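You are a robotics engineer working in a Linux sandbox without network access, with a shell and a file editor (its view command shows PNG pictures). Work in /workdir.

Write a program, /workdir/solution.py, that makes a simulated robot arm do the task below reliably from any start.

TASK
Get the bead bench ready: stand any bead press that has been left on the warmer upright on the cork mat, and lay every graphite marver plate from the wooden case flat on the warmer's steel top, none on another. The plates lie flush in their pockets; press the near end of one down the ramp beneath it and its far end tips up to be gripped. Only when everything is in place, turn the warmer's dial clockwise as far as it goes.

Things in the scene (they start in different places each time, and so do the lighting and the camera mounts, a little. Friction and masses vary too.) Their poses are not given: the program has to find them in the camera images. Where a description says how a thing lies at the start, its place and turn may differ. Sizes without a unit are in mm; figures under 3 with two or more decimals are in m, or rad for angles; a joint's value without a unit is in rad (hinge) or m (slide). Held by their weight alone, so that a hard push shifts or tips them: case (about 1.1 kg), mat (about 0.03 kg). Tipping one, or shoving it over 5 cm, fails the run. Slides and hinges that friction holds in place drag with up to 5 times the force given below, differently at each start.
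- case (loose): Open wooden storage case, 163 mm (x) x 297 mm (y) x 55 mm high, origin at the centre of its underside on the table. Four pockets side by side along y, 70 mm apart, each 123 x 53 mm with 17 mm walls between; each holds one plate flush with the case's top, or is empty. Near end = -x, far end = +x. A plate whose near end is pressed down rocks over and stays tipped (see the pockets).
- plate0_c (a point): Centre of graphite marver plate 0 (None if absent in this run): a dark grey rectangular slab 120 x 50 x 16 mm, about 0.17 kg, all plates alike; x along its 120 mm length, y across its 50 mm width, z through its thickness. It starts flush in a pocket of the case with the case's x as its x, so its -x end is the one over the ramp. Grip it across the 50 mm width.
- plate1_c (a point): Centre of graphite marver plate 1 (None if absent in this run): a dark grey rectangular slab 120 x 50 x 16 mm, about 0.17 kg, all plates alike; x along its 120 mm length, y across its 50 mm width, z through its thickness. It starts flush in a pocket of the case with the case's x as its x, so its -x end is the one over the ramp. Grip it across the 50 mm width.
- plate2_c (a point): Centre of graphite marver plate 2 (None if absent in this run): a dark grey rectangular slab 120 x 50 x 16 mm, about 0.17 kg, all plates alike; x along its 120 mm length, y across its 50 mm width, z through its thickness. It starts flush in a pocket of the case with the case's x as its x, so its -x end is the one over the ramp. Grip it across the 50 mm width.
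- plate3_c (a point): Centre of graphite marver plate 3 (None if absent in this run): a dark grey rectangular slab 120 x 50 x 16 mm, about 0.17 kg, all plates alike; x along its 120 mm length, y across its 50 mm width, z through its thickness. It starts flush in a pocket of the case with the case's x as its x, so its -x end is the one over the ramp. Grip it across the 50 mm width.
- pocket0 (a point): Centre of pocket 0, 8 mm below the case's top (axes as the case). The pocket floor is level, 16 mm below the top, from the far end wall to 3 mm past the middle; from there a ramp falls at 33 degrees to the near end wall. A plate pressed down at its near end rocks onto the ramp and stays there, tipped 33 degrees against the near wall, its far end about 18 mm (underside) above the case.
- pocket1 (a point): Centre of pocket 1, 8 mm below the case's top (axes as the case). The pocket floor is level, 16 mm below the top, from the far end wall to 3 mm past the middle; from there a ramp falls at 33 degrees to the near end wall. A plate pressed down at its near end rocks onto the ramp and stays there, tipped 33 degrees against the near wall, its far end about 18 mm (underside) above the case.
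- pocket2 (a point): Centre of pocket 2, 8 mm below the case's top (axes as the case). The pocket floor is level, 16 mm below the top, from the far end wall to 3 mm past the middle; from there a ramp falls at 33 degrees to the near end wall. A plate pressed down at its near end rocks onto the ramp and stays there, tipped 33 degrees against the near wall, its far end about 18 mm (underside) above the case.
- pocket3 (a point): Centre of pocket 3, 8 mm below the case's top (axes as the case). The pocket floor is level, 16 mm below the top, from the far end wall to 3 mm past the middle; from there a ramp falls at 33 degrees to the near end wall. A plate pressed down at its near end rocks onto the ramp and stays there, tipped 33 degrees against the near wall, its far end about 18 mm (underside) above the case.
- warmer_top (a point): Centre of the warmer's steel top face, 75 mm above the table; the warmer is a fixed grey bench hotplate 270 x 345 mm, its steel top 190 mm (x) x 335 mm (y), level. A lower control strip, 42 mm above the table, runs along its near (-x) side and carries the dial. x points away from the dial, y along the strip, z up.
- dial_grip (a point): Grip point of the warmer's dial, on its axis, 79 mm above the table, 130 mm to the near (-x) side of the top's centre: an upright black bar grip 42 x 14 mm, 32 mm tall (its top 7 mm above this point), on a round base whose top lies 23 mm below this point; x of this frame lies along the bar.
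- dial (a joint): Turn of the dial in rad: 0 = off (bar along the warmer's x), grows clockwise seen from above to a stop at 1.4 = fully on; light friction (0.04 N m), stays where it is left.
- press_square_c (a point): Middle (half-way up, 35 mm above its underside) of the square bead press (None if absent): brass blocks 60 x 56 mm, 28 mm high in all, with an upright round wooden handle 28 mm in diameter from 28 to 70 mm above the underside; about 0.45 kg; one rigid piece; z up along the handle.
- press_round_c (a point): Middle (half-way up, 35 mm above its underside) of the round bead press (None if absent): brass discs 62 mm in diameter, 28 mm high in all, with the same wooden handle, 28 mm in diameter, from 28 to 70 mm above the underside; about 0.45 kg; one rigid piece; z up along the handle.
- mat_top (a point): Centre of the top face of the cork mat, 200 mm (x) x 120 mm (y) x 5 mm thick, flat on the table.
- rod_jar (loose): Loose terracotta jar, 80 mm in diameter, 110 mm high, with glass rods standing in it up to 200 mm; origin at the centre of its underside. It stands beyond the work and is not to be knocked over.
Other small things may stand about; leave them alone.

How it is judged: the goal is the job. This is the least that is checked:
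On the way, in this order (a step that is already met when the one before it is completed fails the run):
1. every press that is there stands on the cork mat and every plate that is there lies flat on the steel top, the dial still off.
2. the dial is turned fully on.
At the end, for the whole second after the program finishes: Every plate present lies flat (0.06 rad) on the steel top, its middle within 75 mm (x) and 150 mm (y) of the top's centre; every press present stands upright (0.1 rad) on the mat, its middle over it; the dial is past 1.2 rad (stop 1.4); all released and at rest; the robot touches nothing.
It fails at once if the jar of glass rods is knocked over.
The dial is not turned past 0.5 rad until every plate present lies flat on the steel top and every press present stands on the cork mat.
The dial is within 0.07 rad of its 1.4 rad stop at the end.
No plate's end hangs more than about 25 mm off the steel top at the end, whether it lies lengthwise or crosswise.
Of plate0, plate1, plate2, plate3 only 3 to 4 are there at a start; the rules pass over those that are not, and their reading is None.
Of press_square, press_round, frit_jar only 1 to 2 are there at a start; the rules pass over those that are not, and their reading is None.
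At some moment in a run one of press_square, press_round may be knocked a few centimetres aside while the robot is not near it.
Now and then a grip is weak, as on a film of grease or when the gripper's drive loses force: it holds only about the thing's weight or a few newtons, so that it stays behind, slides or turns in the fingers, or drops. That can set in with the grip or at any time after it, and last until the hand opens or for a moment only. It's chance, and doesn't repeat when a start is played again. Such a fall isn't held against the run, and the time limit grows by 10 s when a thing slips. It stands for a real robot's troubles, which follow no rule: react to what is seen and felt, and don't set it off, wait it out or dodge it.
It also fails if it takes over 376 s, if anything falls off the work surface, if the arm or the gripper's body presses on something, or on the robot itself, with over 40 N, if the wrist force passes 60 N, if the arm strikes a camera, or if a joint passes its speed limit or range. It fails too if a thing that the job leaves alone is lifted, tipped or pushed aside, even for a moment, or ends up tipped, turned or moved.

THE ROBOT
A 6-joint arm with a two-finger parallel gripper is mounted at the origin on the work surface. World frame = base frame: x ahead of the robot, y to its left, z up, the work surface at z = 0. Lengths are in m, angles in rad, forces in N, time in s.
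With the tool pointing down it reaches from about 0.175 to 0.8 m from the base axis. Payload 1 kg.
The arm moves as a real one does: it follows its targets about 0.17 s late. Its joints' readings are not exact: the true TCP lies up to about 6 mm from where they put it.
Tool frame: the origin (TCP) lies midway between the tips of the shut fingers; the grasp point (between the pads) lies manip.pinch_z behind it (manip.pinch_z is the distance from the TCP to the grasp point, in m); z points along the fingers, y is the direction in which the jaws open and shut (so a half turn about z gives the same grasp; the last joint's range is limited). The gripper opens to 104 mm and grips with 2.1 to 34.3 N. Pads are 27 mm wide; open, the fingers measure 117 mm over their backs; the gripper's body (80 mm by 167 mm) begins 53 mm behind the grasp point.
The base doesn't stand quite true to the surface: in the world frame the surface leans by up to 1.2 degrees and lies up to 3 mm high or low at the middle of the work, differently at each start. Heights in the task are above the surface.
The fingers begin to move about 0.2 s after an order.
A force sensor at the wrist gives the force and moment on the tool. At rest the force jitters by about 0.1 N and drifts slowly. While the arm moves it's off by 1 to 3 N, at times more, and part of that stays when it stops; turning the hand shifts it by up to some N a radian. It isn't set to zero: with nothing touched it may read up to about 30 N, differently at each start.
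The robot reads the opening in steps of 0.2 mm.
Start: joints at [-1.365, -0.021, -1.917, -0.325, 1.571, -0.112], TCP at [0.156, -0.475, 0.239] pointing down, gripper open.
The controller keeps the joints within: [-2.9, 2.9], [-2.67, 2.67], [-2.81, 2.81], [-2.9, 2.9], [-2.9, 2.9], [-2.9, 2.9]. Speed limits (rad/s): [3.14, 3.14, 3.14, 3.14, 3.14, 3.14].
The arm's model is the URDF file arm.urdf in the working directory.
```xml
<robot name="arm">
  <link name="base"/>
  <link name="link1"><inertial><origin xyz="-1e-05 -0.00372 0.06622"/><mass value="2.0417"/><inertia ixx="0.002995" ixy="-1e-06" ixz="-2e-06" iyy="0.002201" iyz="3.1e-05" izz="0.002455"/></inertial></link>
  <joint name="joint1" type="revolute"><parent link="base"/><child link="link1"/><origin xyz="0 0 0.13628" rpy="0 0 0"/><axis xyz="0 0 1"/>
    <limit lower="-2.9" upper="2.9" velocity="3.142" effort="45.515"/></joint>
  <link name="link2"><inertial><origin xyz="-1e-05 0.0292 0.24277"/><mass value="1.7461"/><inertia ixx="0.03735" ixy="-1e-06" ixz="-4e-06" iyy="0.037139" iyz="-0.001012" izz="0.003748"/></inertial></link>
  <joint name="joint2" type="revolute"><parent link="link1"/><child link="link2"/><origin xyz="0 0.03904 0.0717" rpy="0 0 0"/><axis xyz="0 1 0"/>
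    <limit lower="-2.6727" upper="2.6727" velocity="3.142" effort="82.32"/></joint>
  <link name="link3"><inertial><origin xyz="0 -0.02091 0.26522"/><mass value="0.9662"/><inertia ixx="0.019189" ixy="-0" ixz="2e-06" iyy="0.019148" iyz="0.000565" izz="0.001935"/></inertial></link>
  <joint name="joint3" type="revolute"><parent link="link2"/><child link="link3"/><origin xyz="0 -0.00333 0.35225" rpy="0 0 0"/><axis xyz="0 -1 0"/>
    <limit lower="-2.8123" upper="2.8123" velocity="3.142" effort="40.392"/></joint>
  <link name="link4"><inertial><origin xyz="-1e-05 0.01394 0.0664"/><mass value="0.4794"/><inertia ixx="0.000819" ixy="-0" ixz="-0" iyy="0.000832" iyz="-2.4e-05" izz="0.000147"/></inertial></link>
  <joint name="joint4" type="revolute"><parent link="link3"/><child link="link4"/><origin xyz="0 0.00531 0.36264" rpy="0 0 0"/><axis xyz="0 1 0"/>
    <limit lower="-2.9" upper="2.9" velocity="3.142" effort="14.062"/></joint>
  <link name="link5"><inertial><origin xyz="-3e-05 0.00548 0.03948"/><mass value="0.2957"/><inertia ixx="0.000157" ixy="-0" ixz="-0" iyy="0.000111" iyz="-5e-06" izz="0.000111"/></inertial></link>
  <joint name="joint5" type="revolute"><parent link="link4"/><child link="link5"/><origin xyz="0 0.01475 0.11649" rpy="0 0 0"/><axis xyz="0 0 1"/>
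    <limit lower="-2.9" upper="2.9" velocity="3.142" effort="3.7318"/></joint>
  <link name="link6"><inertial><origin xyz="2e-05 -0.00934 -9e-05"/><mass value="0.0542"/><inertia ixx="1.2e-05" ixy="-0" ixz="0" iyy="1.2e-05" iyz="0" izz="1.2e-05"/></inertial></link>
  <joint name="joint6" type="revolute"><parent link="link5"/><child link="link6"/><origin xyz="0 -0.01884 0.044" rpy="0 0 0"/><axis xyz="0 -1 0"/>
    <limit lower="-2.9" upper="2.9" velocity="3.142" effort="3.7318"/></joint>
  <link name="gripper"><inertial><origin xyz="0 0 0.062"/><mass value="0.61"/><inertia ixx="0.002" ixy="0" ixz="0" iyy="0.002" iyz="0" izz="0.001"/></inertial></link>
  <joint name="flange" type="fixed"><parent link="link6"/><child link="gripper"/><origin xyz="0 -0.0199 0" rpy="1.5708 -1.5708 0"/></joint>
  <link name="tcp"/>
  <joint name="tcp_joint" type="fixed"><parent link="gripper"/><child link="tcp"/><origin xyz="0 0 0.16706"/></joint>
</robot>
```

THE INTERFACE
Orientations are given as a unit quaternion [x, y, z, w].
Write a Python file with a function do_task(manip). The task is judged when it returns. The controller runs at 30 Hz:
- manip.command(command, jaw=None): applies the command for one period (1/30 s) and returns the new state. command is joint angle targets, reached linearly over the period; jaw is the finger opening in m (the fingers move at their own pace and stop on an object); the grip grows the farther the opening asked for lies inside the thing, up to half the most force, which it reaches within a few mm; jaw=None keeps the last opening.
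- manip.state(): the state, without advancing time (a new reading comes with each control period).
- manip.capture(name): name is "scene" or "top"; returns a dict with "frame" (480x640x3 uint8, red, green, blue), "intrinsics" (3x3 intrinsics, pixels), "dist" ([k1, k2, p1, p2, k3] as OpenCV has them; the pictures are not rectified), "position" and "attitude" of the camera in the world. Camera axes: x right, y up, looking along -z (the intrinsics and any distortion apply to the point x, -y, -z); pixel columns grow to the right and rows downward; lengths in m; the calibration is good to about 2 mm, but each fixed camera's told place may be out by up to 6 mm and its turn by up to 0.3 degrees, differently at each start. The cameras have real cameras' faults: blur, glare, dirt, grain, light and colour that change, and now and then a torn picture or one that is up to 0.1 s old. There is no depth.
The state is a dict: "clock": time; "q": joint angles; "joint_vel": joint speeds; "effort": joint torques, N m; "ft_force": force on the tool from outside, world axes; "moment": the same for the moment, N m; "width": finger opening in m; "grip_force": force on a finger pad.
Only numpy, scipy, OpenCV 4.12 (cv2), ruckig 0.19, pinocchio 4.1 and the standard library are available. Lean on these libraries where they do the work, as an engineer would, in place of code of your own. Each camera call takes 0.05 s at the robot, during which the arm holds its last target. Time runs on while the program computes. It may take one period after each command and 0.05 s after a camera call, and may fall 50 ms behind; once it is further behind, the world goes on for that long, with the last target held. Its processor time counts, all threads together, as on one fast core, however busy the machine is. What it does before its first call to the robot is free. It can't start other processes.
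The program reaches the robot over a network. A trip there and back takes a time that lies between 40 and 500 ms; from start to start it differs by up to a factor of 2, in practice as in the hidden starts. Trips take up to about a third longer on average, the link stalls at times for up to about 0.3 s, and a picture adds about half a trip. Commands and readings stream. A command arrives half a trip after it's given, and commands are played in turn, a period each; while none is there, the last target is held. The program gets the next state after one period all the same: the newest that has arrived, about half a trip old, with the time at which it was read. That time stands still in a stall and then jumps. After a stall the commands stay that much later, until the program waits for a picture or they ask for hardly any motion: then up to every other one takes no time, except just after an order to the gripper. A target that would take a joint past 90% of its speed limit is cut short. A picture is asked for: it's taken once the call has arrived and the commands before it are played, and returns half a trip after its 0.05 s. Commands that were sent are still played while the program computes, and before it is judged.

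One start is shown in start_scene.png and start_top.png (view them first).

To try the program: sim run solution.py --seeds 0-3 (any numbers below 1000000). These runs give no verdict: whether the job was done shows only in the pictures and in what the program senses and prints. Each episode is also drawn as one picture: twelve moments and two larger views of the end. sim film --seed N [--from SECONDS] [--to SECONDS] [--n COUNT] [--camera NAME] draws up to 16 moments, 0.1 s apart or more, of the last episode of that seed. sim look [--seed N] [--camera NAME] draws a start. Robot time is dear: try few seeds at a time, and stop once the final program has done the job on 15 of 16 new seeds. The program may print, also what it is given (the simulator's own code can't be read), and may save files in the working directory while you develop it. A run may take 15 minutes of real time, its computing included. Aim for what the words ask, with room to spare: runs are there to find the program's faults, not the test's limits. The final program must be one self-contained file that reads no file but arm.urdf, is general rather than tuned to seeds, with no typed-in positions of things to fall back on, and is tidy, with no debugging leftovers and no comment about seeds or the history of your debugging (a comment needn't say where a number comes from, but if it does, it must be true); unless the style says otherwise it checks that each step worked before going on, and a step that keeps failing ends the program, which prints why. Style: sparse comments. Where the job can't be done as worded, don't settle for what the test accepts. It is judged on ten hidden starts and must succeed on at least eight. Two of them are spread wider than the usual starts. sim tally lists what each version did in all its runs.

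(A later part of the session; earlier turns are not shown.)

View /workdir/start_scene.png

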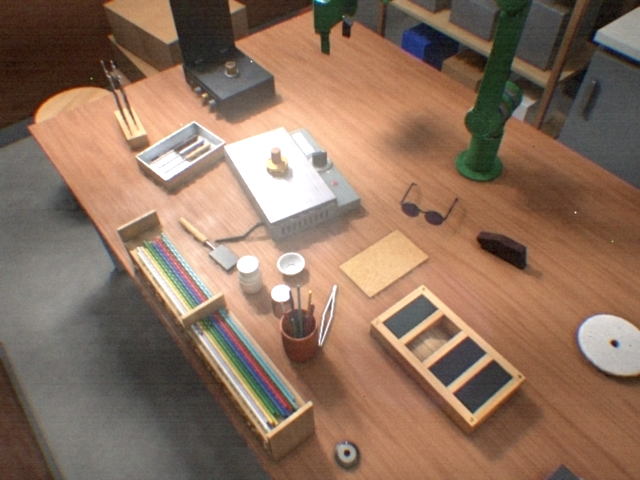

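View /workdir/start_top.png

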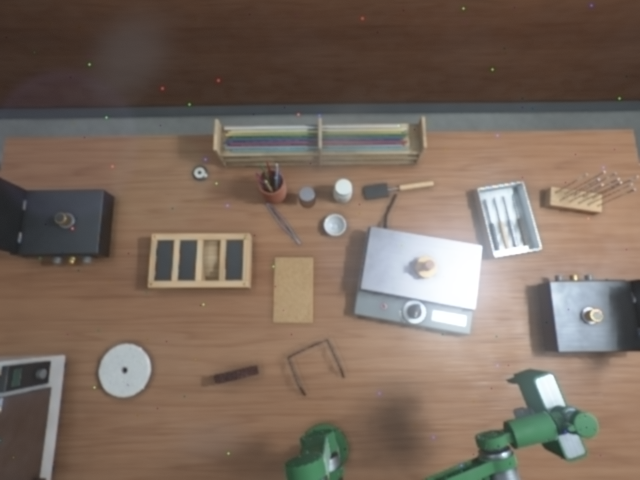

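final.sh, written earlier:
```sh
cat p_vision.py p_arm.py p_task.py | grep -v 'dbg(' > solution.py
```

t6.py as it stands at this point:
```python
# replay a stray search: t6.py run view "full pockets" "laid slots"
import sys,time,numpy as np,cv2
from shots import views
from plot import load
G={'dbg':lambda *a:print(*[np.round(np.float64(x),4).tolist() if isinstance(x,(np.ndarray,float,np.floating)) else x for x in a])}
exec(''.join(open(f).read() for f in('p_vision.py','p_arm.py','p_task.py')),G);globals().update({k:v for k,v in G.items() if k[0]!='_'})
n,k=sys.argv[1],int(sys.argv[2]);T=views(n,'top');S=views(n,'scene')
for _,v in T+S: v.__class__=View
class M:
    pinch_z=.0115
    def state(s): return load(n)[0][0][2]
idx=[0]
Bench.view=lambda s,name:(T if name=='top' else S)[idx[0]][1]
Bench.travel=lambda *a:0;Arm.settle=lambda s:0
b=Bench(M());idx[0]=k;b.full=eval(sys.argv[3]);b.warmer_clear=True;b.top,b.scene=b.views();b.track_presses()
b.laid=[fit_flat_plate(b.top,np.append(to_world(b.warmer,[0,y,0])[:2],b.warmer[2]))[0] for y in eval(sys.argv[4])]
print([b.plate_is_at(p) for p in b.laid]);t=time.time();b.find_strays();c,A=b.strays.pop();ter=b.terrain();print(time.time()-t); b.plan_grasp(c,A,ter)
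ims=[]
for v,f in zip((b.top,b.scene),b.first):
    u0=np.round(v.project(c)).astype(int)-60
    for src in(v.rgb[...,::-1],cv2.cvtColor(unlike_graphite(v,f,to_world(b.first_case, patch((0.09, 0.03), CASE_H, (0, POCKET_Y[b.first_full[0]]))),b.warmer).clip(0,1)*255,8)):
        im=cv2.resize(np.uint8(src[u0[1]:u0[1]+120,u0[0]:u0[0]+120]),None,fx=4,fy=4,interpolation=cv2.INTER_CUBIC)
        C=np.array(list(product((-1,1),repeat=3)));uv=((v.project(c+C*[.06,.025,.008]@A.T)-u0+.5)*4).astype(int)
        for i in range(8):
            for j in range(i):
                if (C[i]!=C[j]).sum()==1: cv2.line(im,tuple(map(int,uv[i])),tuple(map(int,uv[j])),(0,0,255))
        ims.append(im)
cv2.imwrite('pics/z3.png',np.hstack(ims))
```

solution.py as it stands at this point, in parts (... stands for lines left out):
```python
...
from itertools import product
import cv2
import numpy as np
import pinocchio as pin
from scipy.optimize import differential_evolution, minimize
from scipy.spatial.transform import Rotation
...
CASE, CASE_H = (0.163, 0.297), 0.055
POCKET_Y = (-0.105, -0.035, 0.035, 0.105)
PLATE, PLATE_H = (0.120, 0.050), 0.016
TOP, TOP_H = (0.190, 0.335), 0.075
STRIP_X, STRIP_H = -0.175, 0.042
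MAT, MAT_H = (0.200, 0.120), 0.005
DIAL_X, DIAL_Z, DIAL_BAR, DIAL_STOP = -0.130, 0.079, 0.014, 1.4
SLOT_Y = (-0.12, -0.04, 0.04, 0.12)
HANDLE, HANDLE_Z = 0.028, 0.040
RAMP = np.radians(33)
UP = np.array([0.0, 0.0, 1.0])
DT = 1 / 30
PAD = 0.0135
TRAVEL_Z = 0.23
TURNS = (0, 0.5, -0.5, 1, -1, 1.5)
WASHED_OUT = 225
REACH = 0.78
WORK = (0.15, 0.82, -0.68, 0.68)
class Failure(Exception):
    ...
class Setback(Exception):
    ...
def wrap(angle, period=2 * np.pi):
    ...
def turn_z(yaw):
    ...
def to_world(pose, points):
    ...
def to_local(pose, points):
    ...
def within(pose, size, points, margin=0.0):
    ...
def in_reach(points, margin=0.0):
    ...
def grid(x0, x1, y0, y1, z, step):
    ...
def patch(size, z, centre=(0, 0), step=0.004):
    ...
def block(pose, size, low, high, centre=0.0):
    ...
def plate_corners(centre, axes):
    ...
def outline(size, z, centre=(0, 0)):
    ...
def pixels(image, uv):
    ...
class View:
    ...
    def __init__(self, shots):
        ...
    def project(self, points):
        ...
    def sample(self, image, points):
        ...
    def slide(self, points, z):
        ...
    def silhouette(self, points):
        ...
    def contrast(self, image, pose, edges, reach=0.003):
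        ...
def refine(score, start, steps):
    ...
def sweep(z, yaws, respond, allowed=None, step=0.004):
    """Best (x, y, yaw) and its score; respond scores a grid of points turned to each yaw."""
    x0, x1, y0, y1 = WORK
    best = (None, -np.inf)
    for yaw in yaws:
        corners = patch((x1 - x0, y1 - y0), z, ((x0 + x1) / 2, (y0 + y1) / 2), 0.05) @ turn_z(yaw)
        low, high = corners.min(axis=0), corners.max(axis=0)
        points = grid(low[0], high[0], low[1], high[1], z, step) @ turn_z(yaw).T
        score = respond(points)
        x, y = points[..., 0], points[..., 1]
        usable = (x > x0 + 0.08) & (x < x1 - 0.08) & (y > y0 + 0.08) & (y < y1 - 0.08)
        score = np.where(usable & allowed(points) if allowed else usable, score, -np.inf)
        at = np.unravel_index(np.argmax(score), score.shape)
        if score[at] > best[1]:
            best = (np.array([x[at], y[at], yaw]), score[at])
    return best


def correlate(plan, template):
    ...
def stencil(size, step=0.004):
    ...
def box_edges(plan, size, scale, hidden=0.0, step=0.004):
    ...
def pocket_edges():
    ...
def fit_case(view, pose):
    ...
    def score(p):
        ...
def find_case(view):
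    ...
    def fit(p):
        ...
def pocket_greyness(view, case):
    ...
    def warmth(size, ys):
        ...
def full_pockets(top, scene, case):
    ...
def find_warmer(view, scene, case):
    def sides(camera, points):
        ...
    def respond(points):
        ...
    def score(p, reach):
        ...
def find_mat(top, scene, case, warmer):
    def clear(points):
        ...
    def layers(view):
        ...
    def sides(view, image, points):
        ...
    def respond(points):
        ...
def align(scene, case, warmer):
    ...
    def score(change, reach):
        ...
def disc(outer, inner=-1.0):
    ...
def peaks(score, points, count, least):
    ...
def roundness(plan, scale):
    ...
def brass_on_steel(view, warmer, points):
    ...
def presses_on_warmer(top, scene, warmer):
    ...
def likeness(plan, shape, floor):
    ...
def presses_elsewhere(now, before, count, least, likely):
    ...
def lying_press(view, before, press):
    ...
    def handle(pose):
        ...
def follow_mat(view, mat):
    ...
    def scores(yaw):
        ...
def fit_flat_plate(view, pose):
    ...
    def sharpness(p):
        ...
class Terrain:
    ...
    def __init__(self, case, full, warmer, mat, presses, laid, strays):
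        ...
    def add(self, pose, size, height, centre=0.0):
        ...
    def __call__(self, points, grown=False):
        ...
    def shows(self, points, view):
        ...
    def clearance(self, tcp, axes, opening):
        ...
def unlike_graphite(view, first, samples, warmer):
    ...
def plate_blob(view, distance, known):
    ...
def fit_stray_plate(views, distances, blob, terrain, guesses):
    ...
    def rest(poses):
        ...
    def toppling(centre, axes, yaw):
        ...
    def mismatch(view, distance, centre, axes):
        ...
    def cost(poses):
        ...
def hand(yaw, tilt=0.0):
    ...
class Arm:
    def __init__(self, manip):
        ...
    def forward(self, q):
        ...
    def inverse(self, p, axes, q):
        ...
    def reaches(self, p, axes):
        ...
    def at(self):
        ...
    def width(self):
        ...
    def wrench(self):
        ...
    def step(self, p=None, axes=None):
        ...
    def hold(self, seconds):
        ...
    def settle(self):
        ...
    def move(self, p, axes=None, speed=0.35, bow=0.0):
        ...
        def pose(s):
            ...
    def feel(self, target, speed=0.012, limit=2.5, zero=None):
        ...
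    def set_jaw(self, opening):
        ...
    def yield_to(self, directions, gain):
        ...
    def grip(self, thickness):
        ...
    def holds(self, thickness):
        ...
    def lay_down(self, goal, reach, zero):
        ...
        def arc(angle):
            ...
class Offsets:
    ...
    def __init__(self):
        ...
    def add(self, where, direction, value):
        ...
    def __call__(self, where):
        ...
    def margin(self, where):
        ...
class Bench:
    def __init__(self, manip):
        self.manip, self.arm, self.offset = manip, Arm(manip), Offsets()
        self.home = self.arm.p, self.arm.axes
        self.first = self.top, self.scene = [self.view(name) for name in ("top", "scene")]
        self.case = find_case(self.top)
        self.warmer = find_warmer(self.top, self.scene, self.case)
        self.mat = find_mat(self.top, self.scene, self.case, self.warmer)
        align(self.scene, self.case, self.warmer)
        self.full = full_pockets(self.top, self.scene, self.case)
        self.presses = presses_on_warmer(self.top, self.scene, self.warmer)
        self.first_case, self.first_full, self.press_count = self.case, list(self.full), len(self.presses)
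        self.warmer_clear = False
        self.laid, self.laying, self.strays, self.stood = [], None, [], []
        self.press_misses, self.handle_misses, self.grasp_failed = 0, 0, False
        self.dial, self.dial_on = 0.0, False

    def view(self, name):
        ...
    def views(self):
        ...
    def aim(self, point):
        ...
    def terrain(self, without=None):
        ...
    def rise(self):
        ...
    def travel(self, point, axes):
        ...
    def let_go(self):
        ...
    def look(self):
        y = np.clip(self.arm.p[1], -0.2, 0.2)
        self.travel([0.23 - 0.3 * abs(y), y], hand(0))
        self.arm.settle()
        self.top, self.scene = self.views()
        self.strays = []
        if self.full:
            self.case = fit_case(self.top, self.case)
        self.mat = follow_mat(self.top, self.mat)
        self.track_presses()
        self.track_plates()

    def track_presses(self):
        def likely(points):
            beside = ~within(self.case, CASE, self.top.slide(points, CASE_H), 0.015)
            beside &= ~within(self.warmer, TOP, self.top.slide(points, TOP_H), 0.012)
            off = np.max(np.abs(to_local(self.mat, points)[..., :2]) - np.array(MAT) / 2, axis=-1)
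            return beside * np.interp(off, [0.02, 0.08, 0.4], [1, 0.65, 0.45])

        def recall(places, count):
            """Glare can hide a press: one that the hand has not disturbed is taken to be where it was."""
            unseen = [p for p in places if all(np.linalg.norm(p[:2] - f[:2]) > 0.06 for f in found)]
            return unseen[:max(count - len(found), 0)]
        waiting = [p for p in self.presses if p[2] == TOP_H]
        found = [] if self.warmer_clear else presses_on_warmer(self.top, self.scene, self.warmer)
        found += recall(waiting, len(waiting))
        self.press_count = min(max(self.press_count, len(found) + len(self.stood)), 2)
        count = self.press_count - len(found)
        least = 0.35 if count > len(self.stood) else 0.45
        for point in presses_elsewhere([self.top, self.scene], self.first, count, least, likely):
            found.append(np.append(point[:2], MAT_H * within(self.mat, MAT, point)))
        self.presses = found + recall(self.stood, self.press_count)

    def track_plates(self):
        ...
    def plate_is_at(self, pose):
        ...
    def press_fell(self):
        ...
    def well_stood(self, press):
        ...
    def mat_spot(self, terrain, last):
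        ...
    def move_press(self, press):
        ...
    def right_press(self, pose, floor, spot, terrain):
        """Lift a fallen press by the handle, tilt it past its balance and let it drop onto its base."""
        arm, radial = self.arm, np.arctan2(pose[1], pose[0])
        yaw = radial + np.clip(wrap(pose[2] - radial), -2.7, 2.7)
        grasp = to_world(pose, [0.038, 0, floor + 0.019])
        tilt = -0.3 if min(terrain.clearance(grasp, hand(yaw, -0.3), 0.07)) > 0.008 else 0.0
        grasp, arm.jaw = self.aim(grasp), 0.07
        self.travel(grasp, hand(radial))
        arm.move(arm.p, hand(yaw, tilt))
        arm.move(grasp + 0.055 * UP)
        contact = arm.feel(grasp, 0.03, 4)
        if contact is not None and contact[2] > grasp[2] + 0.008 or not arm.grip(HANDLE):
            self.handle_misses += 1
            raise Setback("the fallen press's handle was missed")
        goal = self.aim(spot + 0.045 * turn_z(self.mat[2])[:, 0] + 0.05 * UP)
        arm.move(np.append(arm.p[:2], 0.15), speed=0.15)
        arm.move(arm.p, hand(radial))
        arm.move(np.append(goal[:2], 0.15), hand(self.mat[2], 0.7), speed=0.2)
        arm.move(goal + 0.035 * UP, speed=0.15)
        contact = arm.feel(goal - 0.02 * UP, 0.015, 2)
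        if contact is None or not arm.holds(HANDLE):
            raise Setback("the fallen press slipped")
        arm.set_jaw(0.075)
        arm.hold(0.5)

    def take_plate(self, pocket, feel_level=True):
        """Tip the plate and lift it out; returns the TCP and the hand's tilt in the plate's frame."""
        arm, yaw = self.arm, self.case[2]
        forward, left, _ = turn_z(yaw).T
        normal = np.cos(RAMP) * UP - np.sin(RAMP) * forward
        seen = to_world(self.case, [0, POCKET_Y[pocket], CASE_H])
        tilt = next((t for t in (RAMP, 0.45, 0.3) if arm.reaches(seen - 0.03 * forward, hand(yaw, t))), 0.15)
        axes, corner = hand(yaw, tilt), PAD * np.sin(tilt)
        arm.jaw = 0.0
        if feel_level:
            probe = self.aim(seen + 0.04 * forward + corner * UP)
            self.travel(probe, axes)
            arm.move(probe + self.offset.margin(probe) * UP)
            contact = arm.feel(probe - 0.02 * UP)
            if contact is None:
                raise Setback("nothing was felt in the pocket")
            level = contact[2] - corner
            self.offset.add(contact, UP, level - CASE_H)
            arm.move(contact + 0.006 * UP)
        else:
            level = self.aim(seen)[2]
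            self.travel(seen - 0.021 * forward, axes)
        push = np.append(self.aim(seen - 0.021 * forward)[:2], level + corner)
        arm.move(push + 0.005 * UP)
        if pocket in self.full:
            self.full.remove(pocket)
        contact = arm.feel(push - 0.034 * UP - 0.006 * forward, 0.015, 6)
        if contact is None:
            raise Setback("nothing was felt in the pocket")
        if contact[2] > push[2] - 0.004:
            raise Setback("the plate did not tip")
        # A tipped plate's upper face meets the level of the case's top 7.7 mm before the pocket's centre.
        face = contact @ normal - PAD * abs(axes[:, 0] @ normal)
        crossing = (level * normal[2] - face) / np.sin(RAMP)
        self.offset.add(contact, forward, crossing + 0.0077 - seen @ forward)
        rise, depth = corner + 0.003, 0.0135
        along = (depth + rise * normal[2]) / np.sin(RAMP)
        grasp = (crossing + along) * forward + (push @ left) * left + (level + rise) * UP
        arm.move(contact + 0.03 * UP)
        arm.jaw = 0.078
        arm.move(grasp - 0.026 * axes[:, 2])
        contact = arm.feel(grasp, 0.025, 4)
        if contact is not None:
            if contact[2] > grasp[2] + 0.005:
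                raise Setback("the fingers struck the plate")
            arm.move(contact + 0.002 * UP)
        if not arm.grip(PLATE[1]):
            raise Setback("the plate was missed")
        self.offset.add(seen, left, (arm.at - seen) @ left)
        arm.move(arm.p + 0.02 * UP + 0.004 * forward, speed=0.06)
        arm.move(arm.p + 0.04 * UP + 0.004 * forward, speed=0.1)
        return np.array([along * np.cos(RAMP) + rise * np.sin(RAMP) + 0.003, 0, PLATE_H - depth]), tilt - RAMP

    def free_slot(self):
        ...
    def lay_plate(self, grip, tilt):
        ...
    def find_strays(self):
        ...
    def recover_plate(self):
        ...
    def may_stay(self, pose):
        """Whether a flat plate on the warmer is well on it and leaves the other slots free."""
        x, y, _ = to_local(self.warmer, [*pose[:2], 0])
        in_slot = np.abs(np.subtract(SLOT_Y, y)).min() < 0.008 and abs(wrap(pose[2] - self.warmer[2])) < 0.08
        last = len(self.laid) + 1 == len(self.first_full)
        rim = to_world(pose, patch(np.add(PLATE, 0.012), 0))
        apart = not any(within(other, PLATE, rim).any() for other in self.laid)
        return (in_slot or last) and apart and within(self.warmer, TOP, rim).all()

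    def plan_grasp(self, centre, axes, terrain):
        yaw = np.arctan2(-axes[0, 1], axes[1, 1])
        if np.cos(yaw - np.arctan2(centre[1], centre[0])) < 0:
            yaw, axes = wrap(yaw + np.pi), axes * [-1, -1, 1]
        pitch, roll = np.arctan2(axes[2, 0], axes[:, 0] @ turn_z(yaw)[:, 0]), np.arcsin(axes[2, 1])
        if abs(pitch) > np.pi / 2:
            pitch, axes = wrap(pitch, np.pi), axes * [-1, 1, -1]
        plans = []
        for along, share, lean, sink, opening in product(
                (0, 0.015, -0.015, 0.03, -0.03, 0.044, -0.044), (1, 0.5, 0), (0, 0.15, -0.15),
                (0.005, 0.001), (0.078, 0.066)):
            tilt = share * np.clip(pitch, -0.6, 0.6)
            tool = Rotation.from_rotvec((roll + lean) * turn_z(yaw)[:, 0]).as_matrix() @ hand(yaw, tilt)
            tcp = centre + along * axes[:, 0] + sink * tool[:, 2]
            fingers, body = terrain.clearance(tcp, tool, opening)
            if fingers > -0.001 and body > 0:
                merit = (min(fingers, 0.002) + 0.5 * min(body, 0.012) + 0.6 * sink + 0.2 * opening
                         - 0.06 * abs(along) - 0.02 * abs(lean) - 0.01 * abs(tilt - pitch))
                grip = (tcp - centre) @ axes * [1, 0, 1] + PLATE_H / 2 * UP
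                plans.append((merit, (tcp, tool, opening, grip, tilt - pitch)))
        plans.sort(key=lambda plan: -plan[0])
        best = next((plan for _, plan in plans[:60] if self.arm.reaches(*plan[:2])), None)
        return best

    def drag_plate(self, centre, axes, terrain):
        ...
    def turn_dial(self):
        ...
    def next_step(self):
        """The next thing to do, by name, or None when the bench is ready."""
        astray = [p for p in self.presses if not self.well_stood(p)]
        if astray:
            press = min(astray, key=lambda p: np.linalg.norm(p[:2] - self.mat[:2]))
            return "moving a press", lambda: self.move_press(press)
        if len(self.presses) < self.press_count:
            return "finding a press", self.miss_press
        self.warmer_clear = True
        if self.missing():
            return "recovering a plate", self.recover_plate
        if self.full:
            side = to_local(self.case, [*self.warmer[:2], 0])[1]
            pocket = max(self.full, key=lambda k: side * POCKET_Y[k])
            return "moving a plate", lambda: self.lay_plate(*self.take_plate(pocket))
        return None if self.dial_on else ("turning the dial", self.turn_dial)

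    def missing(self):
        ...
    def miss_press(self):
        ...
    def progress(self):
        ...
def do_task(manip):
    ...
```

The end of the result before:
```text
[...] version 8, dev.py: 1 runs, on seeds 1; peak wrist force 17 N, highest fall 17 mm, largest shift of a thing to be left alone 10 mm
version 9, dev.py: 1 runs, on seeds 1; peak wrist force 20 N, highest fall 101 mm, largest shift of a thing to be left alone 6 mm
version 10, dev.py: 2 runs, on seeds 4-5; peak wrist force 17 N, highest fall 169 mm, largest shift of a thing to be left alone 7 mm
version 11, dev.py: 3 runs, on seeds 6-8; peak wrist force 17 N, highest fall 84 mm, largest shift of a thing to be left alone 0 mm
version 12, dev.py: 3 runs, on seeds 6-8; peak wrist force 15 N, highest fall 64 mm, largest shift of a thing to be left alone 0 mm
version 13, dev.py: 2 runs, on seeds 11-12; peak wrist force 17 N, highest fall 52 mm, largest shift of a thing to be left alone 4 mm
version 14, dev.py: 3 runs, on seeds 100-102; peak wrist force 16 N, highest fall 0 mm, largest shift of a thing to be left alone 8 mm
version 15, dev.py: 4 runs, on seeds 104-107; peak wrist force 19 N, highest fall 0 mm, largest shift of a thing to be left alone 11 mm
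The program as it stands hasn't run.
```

```bash
cd /workdir && sim tally --help 2>&1 | head -20; sim --help 2>&1 | head -30; ls -t /tmp/bash_jobs.$UID | head -5; grep -l "left alone" /tmp/bash_jobs.$UID/*/stdout | head; ls -t data/run_* | head -8; cat devlog.py | head -80
```

View /workdir/pics/film_50_106.png

```text
usage: sim tally [-h] [program]

positional arguments:
  program

options:
  -h, --help  show this help message and exit
usage: sim [-h] {run,look,film,tally} ...

positional arguments:
  {run,look,film,tally}

options:
  -h, --help            show this help message and exit
a4ca3349ab3f
data/run_4332674972.pkl
data/run_4332770345.pkl
data/run_4332588236.pkl
data/run_4333114786.pkl
data/run_4060032450.pkl
data/run_4059971717.pkl
data/run_4060005854.pkl
data/run_3335005383.pkl


import pickle as _pk, time as _tm
class _Log:
    def __init__(s,m): s.m=m; s.pinch_z=m.pinch_z; s.rows=[]; s.shots=[]; s.marks=[]; s.t=0; s.n=0; s.t0=None; s.last=None; s.w=0
    def state(s): return s.m.state()
    def command(s,q,jaw=None):
        if s.last is not None:
            shut=bool(jaw) and jaw<s.last['width']-.006
            if shut and s.t0 is None and s.last['grip_force']>10: s.t0=s.t; s.n+=1; s.w=s.last['width']; s.j=jaw; s.go=None
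            if s.t0 is not None and (not jaw or jaw>s.w): s.t0=None
            f=FAULTS.get(s.n)
            if f and s.t0 is not None:
                p=_B.arm.p; side=np.sign(_B.warmer[1]); d=-side*to_local(_B.warmer,p)[1]-.1725
                if s.go is None and ((d<f[0][0] if len(f[0])==1 else d>f[0][0]) if isinstance(f[0],list) else s.t-s.t0>f[0] if f[0]<20 else p[2]>f[0]/1e3): s.go=s.t; print('FAULT',s.n,f)
                if s.go is not None and s.t-s.go<f[1]: jaw=s.w+f[2]
        r=s.m.command(q,jaw); s.last=r; s.t=r['clock']; s.rows.append((np.array(q),jaw,r)); return r
    def capture(s,n):
        r=s.m.capture(n); s.shots.append((s.t,n,dict(r,frame=cv2.imencode('.jpg',r['frame'],[1,98,cv2.IMWRITE_JPEG_SAMPLING_FACTOR,cv2.IMWRITE_JPEG_SAMPLING_FACTOR_444])[1]))); return r
_inner=do_task; _L=None; _print=print
def print(*a):
    if _L: _L.marks.append((len(_L.rows),' '.join(map(str,a))))
    _print('%6.1f'%(_L.t if _L else 0),*a)
def dbg(*a): print(*[np.round(np.float64(x),4).tolist() if isinstance(x,(np.ndarray,float,np.floating)) else x for x in a])
def do_task(manip):
    global _L
    _L=_Log(manip); name='data/run_%d.pkl'%(_tm.time_ns()//1000%10**10); _print(name)
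    try: _inner(_L)
    finally: _pk.dump((_L.rows,_L.shots,_L.marks),open(name,'wb'))
_bi=Bench.__init__
def _init(s,m):
    global _B
    _B=s; _bi(s,m)
Bench.__init__=_init
_ns=Bench.next_step
def _next(s):
    r=_ns(s)
    return None if FAULTS.get('presses') and r and 'press' not in r[0] else r
Bench.next_step=_next
```

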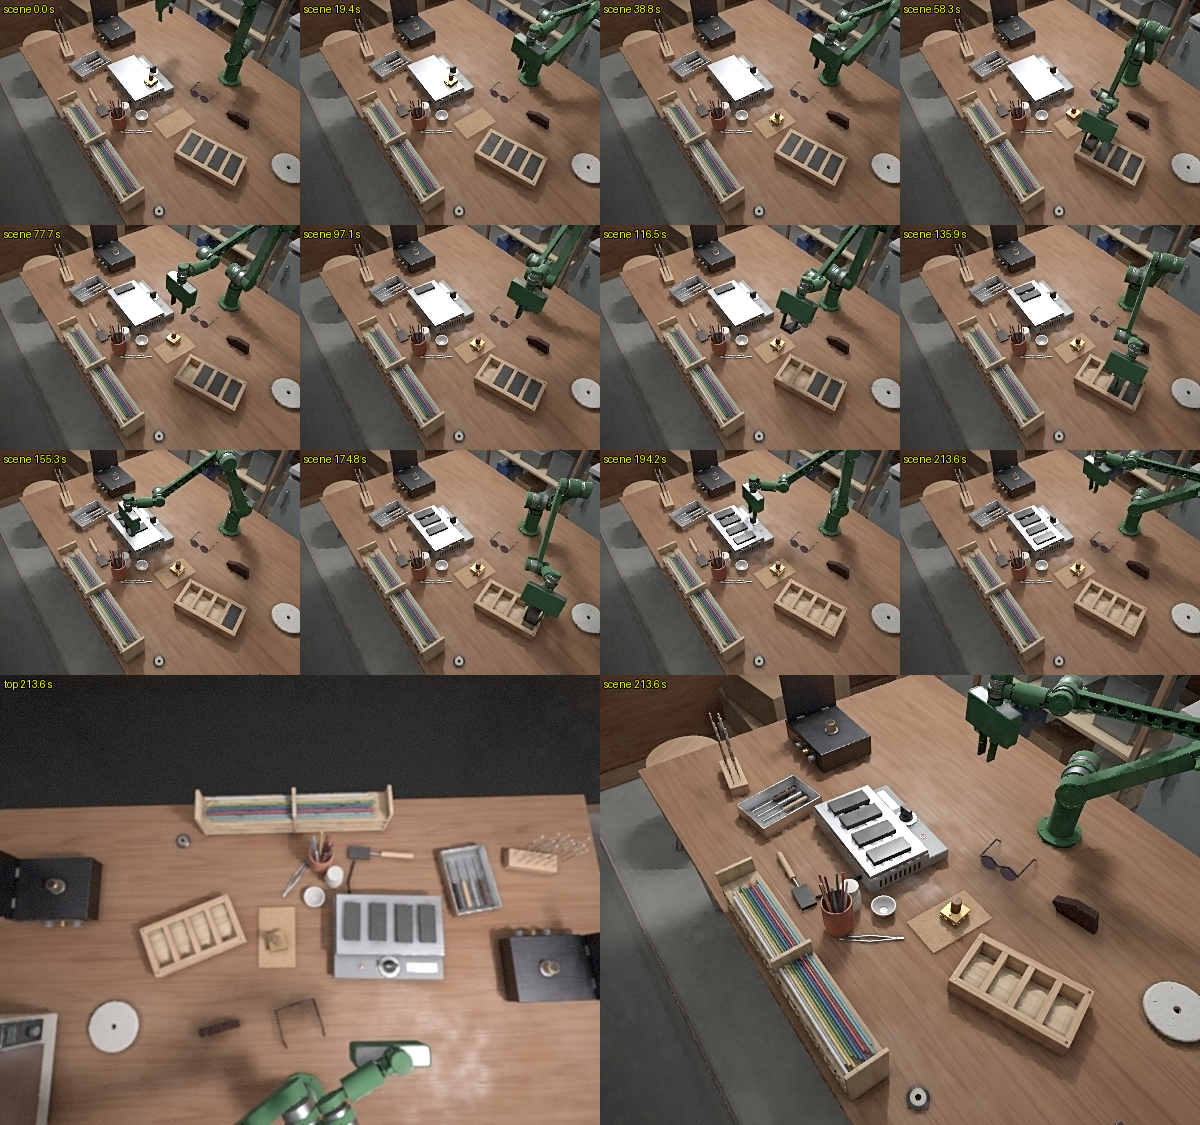

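```bash
cd /workdir && cat > diff.py <<'E'
import pickle,cv2,sys,numpy as np
rows=[]
for f in sys.argv[1:]:
    r,s,m=pickle.load(open(f,'rb'))
    t=[cv2.imdecode(x[2]['frame'],1)[...,::-1].astype(np.float32) for x in s if x[1]=='top']
    a,b=np.median(t[:3],0),np.median(t[-3:],0); b*=np.median(a)/np.median(b)
    d=np.clip(128+3*(b-a),0,255)
    print(f,r[-1][2]['clock'])
    rows.append(cv2.resize(d[100:400,60:580],None,fx=1.6,fy=1.6))
cv2.imwrite('pics/diff.png',np.vstack([np.hstack(rows[:2]),np.hstack(rows[2:4])]))
E
python diff.py $(ls -t data/run_* | head -4)
```

View /workdir/pics/diff.png

```text
data/run_4332674972.pkl 209.825
data/run_4332770345.pkl 160.775
data/run_4332588236.pkl 155.725
data/run_4333114786.pkl 155.6583
[ WARN:0@0.693] global loadsave.cpp:1063 imwrite_ Unsupported depth image for selected encoder is fallbacked to CV_8U.
```

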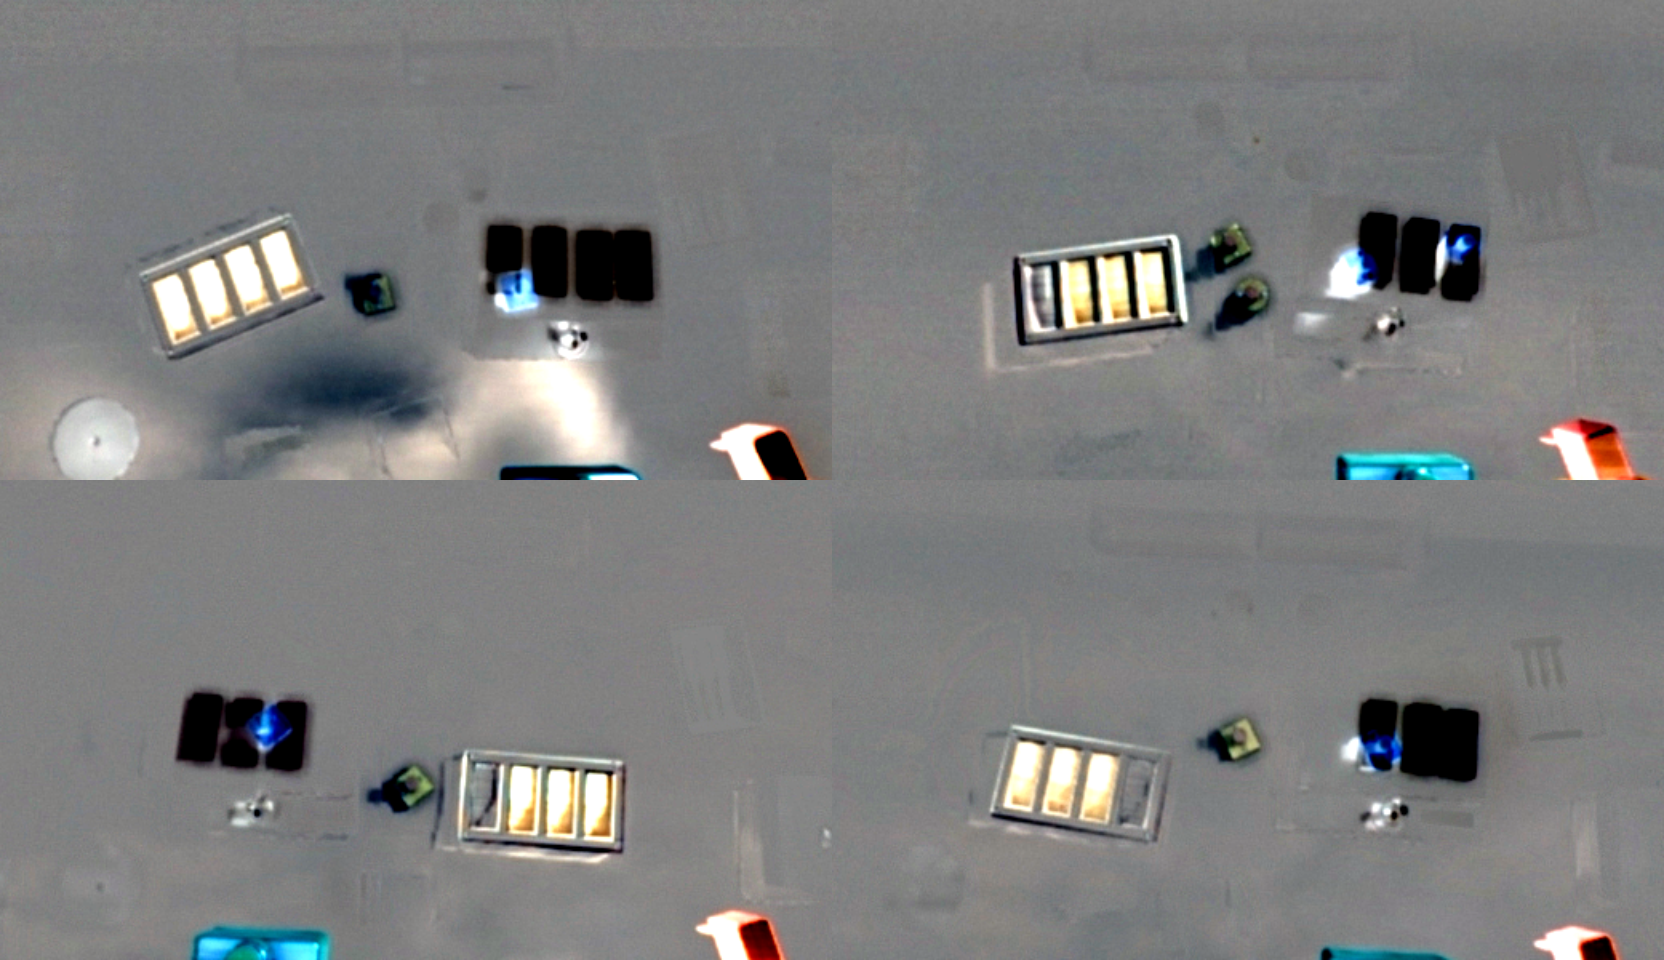

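```bash
cd /workdir && cat plot.py; python - <<'E'
import pickle
r,s,m=pickle.load(open('data/run_4332770345.pkl','rb'))
for i,t in m: print(round(r[min(i,len(r)-1)][2]['clock'],1),t[:170])
E
grep -n "dbg" p_task.py
```

```text
import sys,pickle,glob,os,numpy as np,cv2
import pinocchio as pin
M=pin.buildModelFromUrdf('arm.urdf');D=M.createData();T=M.getFrameId('tcp')
def fk(q): pin.framesForwardKinematics(M,D,np.array(q)); return D.oMf[T].translation.copy()
def load(n=None): return pickle.load(open(glob.glob('data/run_*%s*'%n)[0] if n and n!='-' else max(glob.glob('data/run_*'),key=os.path.getmtime),'rb'))
def panel(t,Y,name,W=1800,H=230):
    im=np.full((H,W,3),255,np.uint8);Y=np.array(Y,float).reshape(len(t),-1);lo,hi=Y.min(),Y.max()+1e-9
    X=(t-t[0])/(t[-1]-t[0])*(W-70)+60
    st=max(1,int((t[-1]-t[0])/30))
    for s in range(int(t[0])+1,int(t[-1])+1,st):
        x=int((s-t[0])/(t[-1]-t[0])*(W-70)+60);cv2.line(im,(x,0),(x,H),(225,225,225));cv2.putText(im,str(s),(x,H-3),0,.4,(0,0,0))
    for v in np.linspace(lo,hi,5):
        y=int(H-15-(v-lo)/(hi-lo)*(H-30));cv2.line(im,(60,y),(W,y),(225,225,225));cv2.putText(im,'%.3g'%v,(0,y+4),0,.4,(0,0,0))
    for k in range(Y.shape[1]):
        cv2.polylines(im,[np.stack([X,H-15-(Y[:,k]-lo)/(hi-lo)*(H-30)],1).astype(np.int32)],False,[(0,0,255),(0,160,0),(255,0,0),(0,0,0),(200,0,200),(0,170,200)][k],1,cv2.LINE_AA)
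    cv2.putText(im,name,(70,14),0,.5,(0,0,0));return im
if __name__=='__main__':
    rows,shots,marks=load(sys.argv[1] if len(sys.argv)>1 else None)
    a,b=(float(sys.argv[2]),float(sys.argv[3])) if len(sys.argv)>2 else (0,1e9)
    rows=[r for r in rows if a<=r[2]['clock']<=b]; S=[r[2] for r in rows]; t=np.array([s['clock'] for s in S]); g=lambda k:np.array([s[k] for s in S])
    P=np.array([fk(q) for q in g('q')]);C=np.array([fk(r[0]) for r in rows])
    cv2.imwrite('pics/plot.png',np.vstack([panel(t,np.c_[P[:,2],C[:,2]]*1e3,'z meas,cmd'),panel(t,np.clip((P-C)*1e3,-10,10),'meas-cmd'),panel(t,g('ft_force')-g('ft_force')[0],'F'),panel(t,g('moment')-g('moment')[0],'M'),panel(t,np.c_[g('width')*1e3,g('grip_force')],'width,grip'),panel(t,g('joint_vel'),'qd')]))
4.3 warmer [0.4848, -0.2735] 1.0601
4.3 align [-0.0069, -0.0058, -0.0008, 0.0083, 0.0007, 0.0005] 0.9735
4.3 pockets [0.9942, 1.0084, 1.0, -0.1338] [1.0054, 1.0, 0.9723, -0.1479]
4.3 peak [0.4923, -0.2085] 1.6023
4.3 peak [0.5296, -0.3903] 1.5395
4.3 [0.453, 0.2805, 0.1224] [0.5198, -0.2782, -0.1242] [0.4804, 0.0009, 0.05] [0, 1, 2]
12.0 grip 0.0276 17.118 [0.2068, 0.0269, -0.1816, 0.0063, -0.0324, 0.0213]
12.8 weight 4.4013
18.9 press down [0.0012, 0.0001, -0.002] 0.0276
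25.1 peak [0.5297, -0.3905] 1.4832
25.1 peak [0.5224, -0.002] 0.9263
25.1 presses [0.0297, -0.3933, 0.075] [0.0418, -0.005, 0.005]
33.0 grip 0.0276 17.1173 [-0.0124, 0.2901, 0.3484, -0.0284, 0.0103, -0.0068]
33.8 weight 4.0433
41.0 press down [0.0011, 0.0, -0.0034] 0.0276
46.9 peak [0.4476, -0.0085] 0.9558
46.9 peak [0.5209, -0.0024] 0.7322
46.9 presses [-0.0332, -0.0078, 0.005] [0.0403, -0.0053, 0.005]
55.7 level 0.0016 x 0.005 tilt 0.576
59.8 recentre -2.9544 0.0125
62.4 grip 0.0499 17.0744 [-0.0227, -0.3978, 0.1073, -0.0356, -0.0175, 0.004]
72.6 down [0.001, -0.0017, 0.0054] 0.0499
78.7 peak [0.447, -0.0096] 1.0917
78.7 peak [0.545, 0.0322] 0.8562
78.7 presses [-0.0338, -0.0088, 0.005] [0.0661, 0.028, 0.005]
78.7 seen [0.0052, 0.0018] [-0.0002, 0.0022, 0.0017] 0.6627
87.2 level 0.0015 x 0.0043 tilt 0.576
93.8 grip 0.0499 17.112 [-2.4699, 0.8591, 3.6561, 0.269, 0.0848, 0.1783]
103.9 down [0.001, -0.0012, 0.0001] 0.0499
110.4 peak [0.4471, -0.0095] 1.0938
110.4 peak [0.5451, 0.0329] 0.8605
110.4 presses [-0.0337, -0.0087, 0.005] [0.0662, 0.0288, 0.005]
110.4 seen [0.0046, 0.0025] [0.0016, -0.0011, -0.011] 0.6477
119.2 level 0.0013 x 0.0039 tilt 0.576
126.2 grip 0.0499 17.1384 [-3.4451, 0.6124, 4.7225, 0.1442, 0.2482, 0.1003]
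136.0 down [0.0011, -0.0014, -0.0] 0.0499
142.1 peak [0.447, -0.0094] 1.1072
142.1 peak [0.5442, 0.0327] 0.8566
142.1 presses [-0.0339, -0.0086, 0.005] [0.0653, 0.0286, 0.005]
142.1 seen [0.0045, 0.0032] [0.0013, -0.0018, -0.0054] 0.6869
150.8 grip 0.014 17.0441 [6.5109, 0.3977, -2.9745, -0.0791, -1.281, -0.09]
156.0 dial 1.4234 0.0181
156.8 torque 0.8536
160.8 peak [0.4471, -0.0094] 1.1081
160.8 peak [0.5442, 0.0322] 0.8505
160.8 presses [-0.0337, -0.0086, 0.005] [0.0653, 0.0281, 0.005]
160.8 The bench is ready.
43:        dbg(self.case,self.warmer,self.mat,self.full)
109:        dbg('presses',*[to_local(self.mat,p) for p in found])
117:            dbg('seen',error[:2],seen-pose,sharpness)
138:        if not all(verdicts) or moved: dbg('plate?',verdicts,seen-pose,sharpness)
185:        dbg('weight',weight)
202:        dbg('press down',contact is not None and contact-goal,arm.width)
229:        dbg('righted',tilt,contact is not None and contact-goal,arm.width)
270:        dbg('level',level-CASE_H,'x',crossing + 0.0077 - seen @ forward,'tilt',tilt)
310:            dbg('drooping',contact-goal)
313:        dbg('down',contact is not None and contact-goal,arm.width)
345:                centre,axes=self.strays[-1];dbg('stray',centre,axes[:,0],axes[:,1],'case',to_local(self.case,centre),'warmer',to_local(self.warmer,centre))
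372:        dbg('stray contact',contact is not None and contact-tcp)
414:        dbg('plan',len(plans),best and (best[2],best[3].round(3),round(best[4],2)),pitch,roll)
431:        dbg('drag',way)
463:        dbg('dial',wrap(yaw - np.arctan2(heading[1], heading[0])) - lag,arm.width)
466:        dbg('torque',torque)
```

```bash
cd /workdir && python plot.py 4332770345 83 99; python - <<'E'
import pickle,cv2,numpy as np
import solution as S
for f in ['4332770345','4332588236','4332674972']:
    r,s,m=pickle.load(open('data/run_%s.pkl'%f,'rb'))
    t=[(x[0],dict(x[2],frame=cv2.imdecode(x[2]['frame'],1))) for x in s if x[1]=='top']
    c=None
    for i in range(0,len(t),3):
        v=S.View([x[1] for x in t[i:i+3]])
        c=S.find_case(v) if c is None else S.fit_case(v,c)
        if i==0:c0=c
        print(f,round(t[i][0]),(S.to_local(c0,[*c[:2],0])[:2]*1e3).round(1),round(c[2]-c0[2],3))
E
```

View /workdir/pics/plot.png

```text
4332770345 0 [0. 0.] 0.0
4332770345 23 [0. 0.] 0.0
4332770345 45 [0. 0.] 0.0
4332770345 77 [ 1.  -5.4] 0.007
4332770345 108 [ 2.3 -8.3] 0.011
4332770345 140 [  4.2 -11. ] 0.006
4332770345 161 [  4.1 -11. ] 0.006
4332588236 0 [0. 0.] 0.0
4332588236 25 [-0.  0.] 0.0
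4332588236 57 [1.3 3.2] -0.0
4332588236 76 [1.3 3.2] -0.0
4332588236 106 [2.6 3.9] 0.002
4332588236 138 [3.8 3.7] 0.017
4332588236 156 [3.8 3.7] 0.017
4332674972 0 [0. 0.] 0.0
4332674972 18 [0. 0.] 0.0
4332674972 39 [0. 0.] 0.0
4332674972 74 [ 0.9 -1. ] 0.01
4332674972 94 [ 1.  -0.9] 0.009
4332674972 128 [ 1.7 -1. ] 0.012
4332674972 159 [ 2.5 -1. ] 0.008
4332674972 190 [ 3.2 -1. ] 0.0
4332674972 210 [ 3.2 -1. ] 0.0
```

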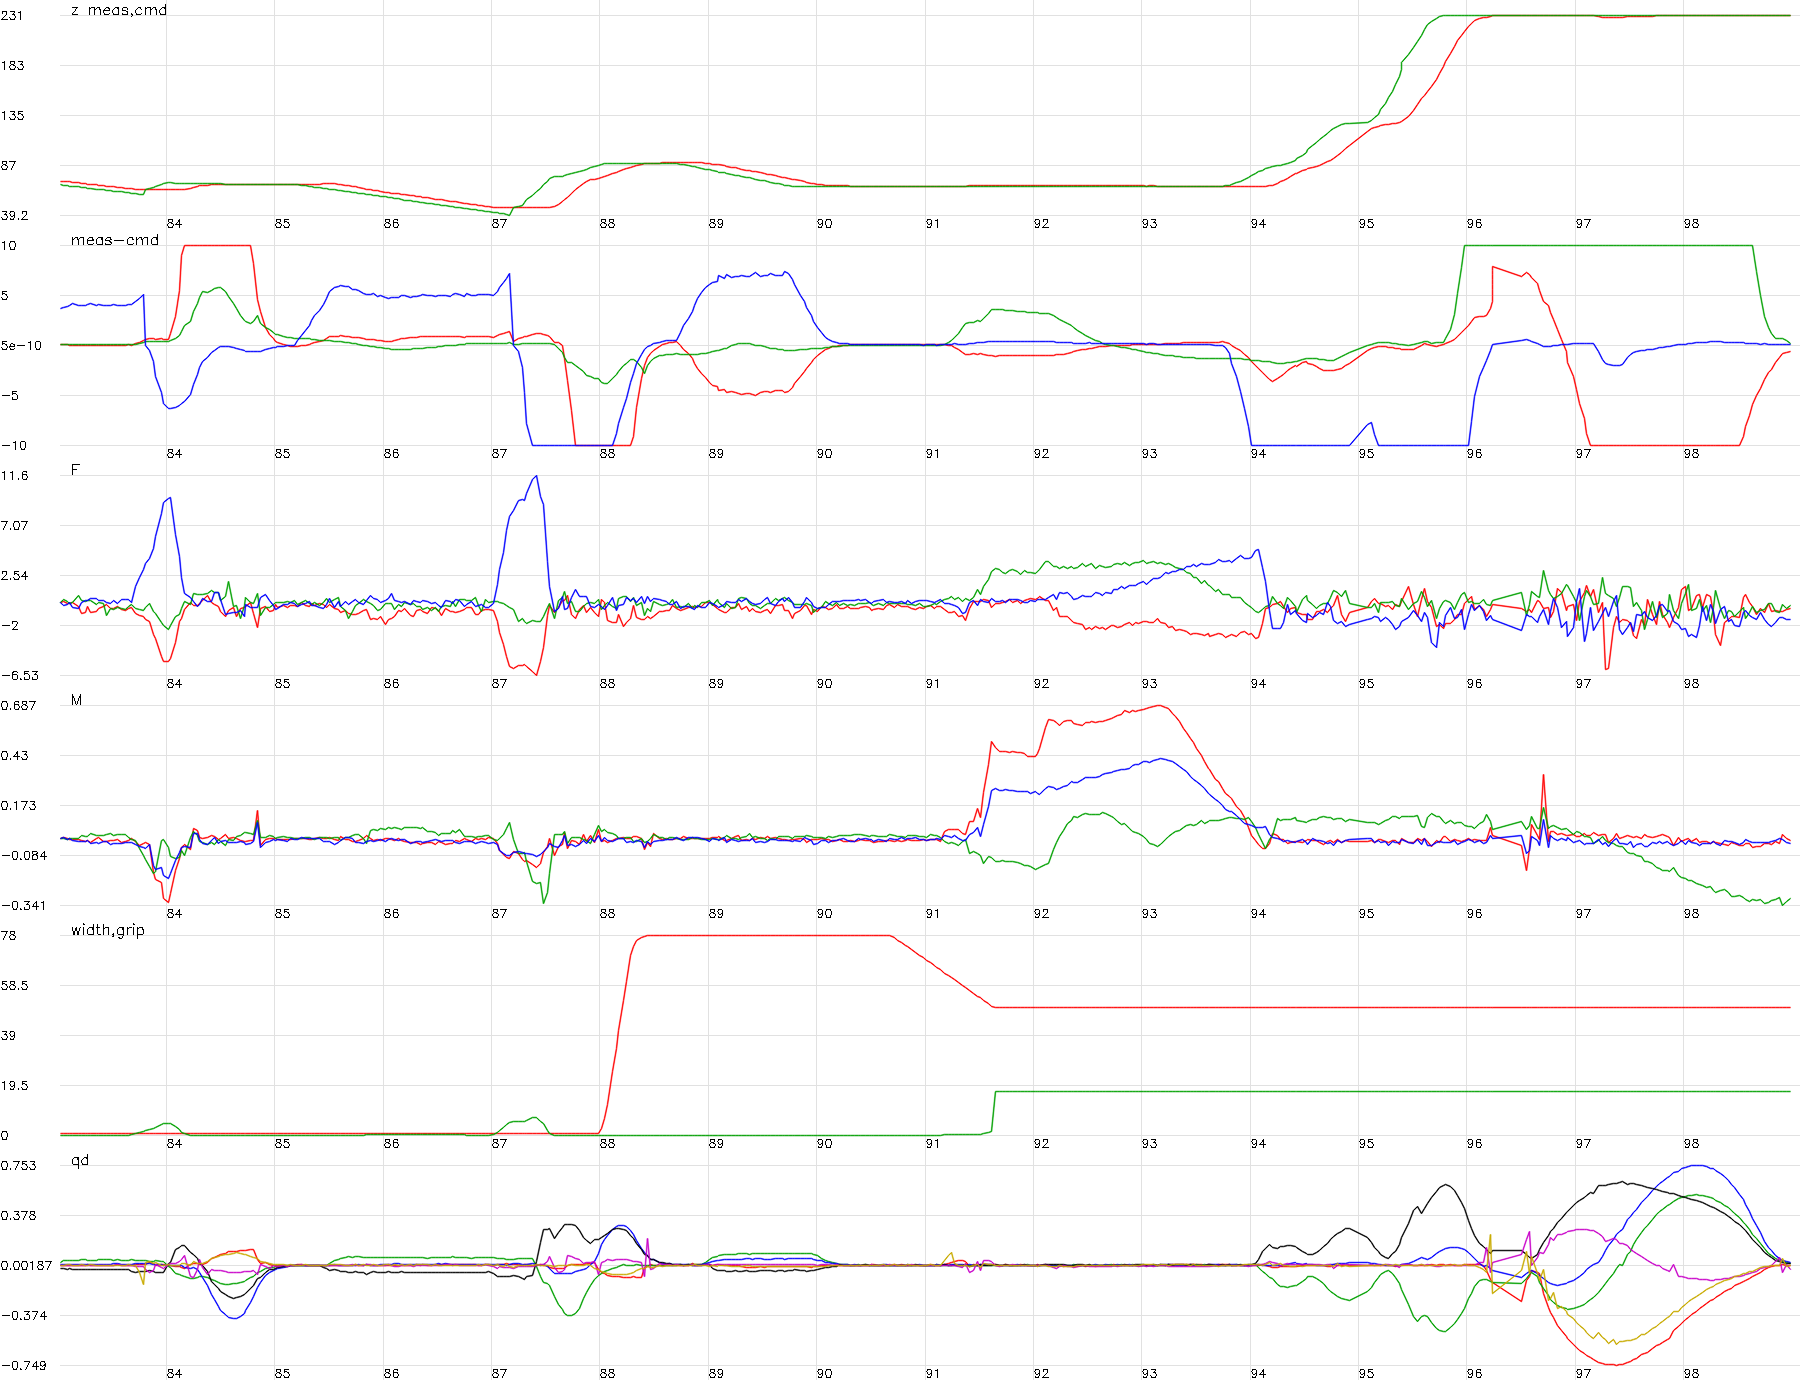

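```bash
cd /workdir && python - <<'E'
s=open('p_task.py').read()
def rep(a,b):
    global s
    assert s.count(a)==1,a
    s=s.replace(a,b)
rep("        self.offset.add(seen, left, (arm.at - seen) @ left)\n","        self.taken = pocket, arm.at\n")
rep("self.laid, self.laying, self.strays, self.stood = [], None, [], []","self.laid, self.strays, self.stood = [], [], []\n        self.taken = self.laying = None")
rep("""        if self.full:
            self.case = fit_case(self.top, self.case)
        self.mat""","""        self.track_case()
        self.mat""")
rep("    def track_presses(self):\n",'''    def track_case(self):
        """Gripping can nudge the case, so the last grip is compared with where its pocket is now."""
        if self.full:
            self.case = fit_case(self.top, self.case)
        if self.taken:
            (pocket, tcp), self.taken = self.taken, None
            seen, left = to_world(self.case, [0, POCKET_Y[pocket], CASE_H]), turn_z(self.case[2])[:, 1]
            self.offset.add(seen, left, (tcp - seen) @ left)

    def track_presses(self):
''')
rep("x, y, _ = to_local(self.warmer, [*pose[:2], 0])","y = to_local(self.warmer, [*pose[:2], 0])[1]")
rep("if contact is not None and contact[2] > grasp[2] + 0.008 or not arm.grip(HANDLE):","if (contact is not None and contact[2] > grasp[2] + 0.008) or not arm.grip(HANDLE):")
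i=s.index("        best = next((plan for _, plan"); j=s.index("        return best\n")
s=s[:i]+"        return next((plan for _, plan in plans[:60] if self.arm.reaches(*plan[:2])), None)\n"+s[j+len("        return best\n"):]
open('p_task.py','w').write(s)
v=open('p_vision.py').read()
import re
v=re.sub(r'\n{4,}','\n\n\n',v); open('p_vision.py','w').write(v)
E
sh final.sh; grep -nP '^.{121,}' solution.py; python -c "
import re;s=open('solution.py').read();print(re.findall(r'\n{4,}',s), 'dbg' in s)"; sim run solution.py --seeds 200-203
```

```text
[] False
seed 200: ran (138.65 s, 4.27 s of it while the program computed)
  peaks (forces smoothed over 0.04 s; joint_speed as a share of its limit): {'wrist_N': 12.65, 'joint_speed': 0.48}
  printed:
    The bench is ready.
seed 201: ran (133.92 s, 4.1 s of it while the program computed)
  peaks (forces smoothed over 0.04 s; joint_speed as a share of its limit): {'wrist_N': 17.26, 'joint_speed': 0.48}
  printed:
    The bench is ready.
seed 202: ran (119.47 s, 4.03 s of it while the program computed)
  peaks (forces smoothed over 0.04 s; joint_speed as a share of its limit): {'wrist_N': 16.64, 'joint_speed': 0.48}
  printed:
    The bench is ready.
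seed 203: ran (162.02 s, 4.67 s of it while the program computed)
  peaks (forces smoothed over 0.04 s; joint_speed as a share of its limit): {'wrist_N': 18.33, 'joint_speed': 0.5}
  printed:
    The bench is ready.
seed 200 drawn, picture: /workdir/pics/film_54_200.png
seed 201 drawn, picture: /workdir/pics/film_54_201.png
seed 202 drawn, picture: /workdir/pics/film_54_202.png
seed 203 drawn, picture: /workdir/pics/film_54_203.png
4 run
```

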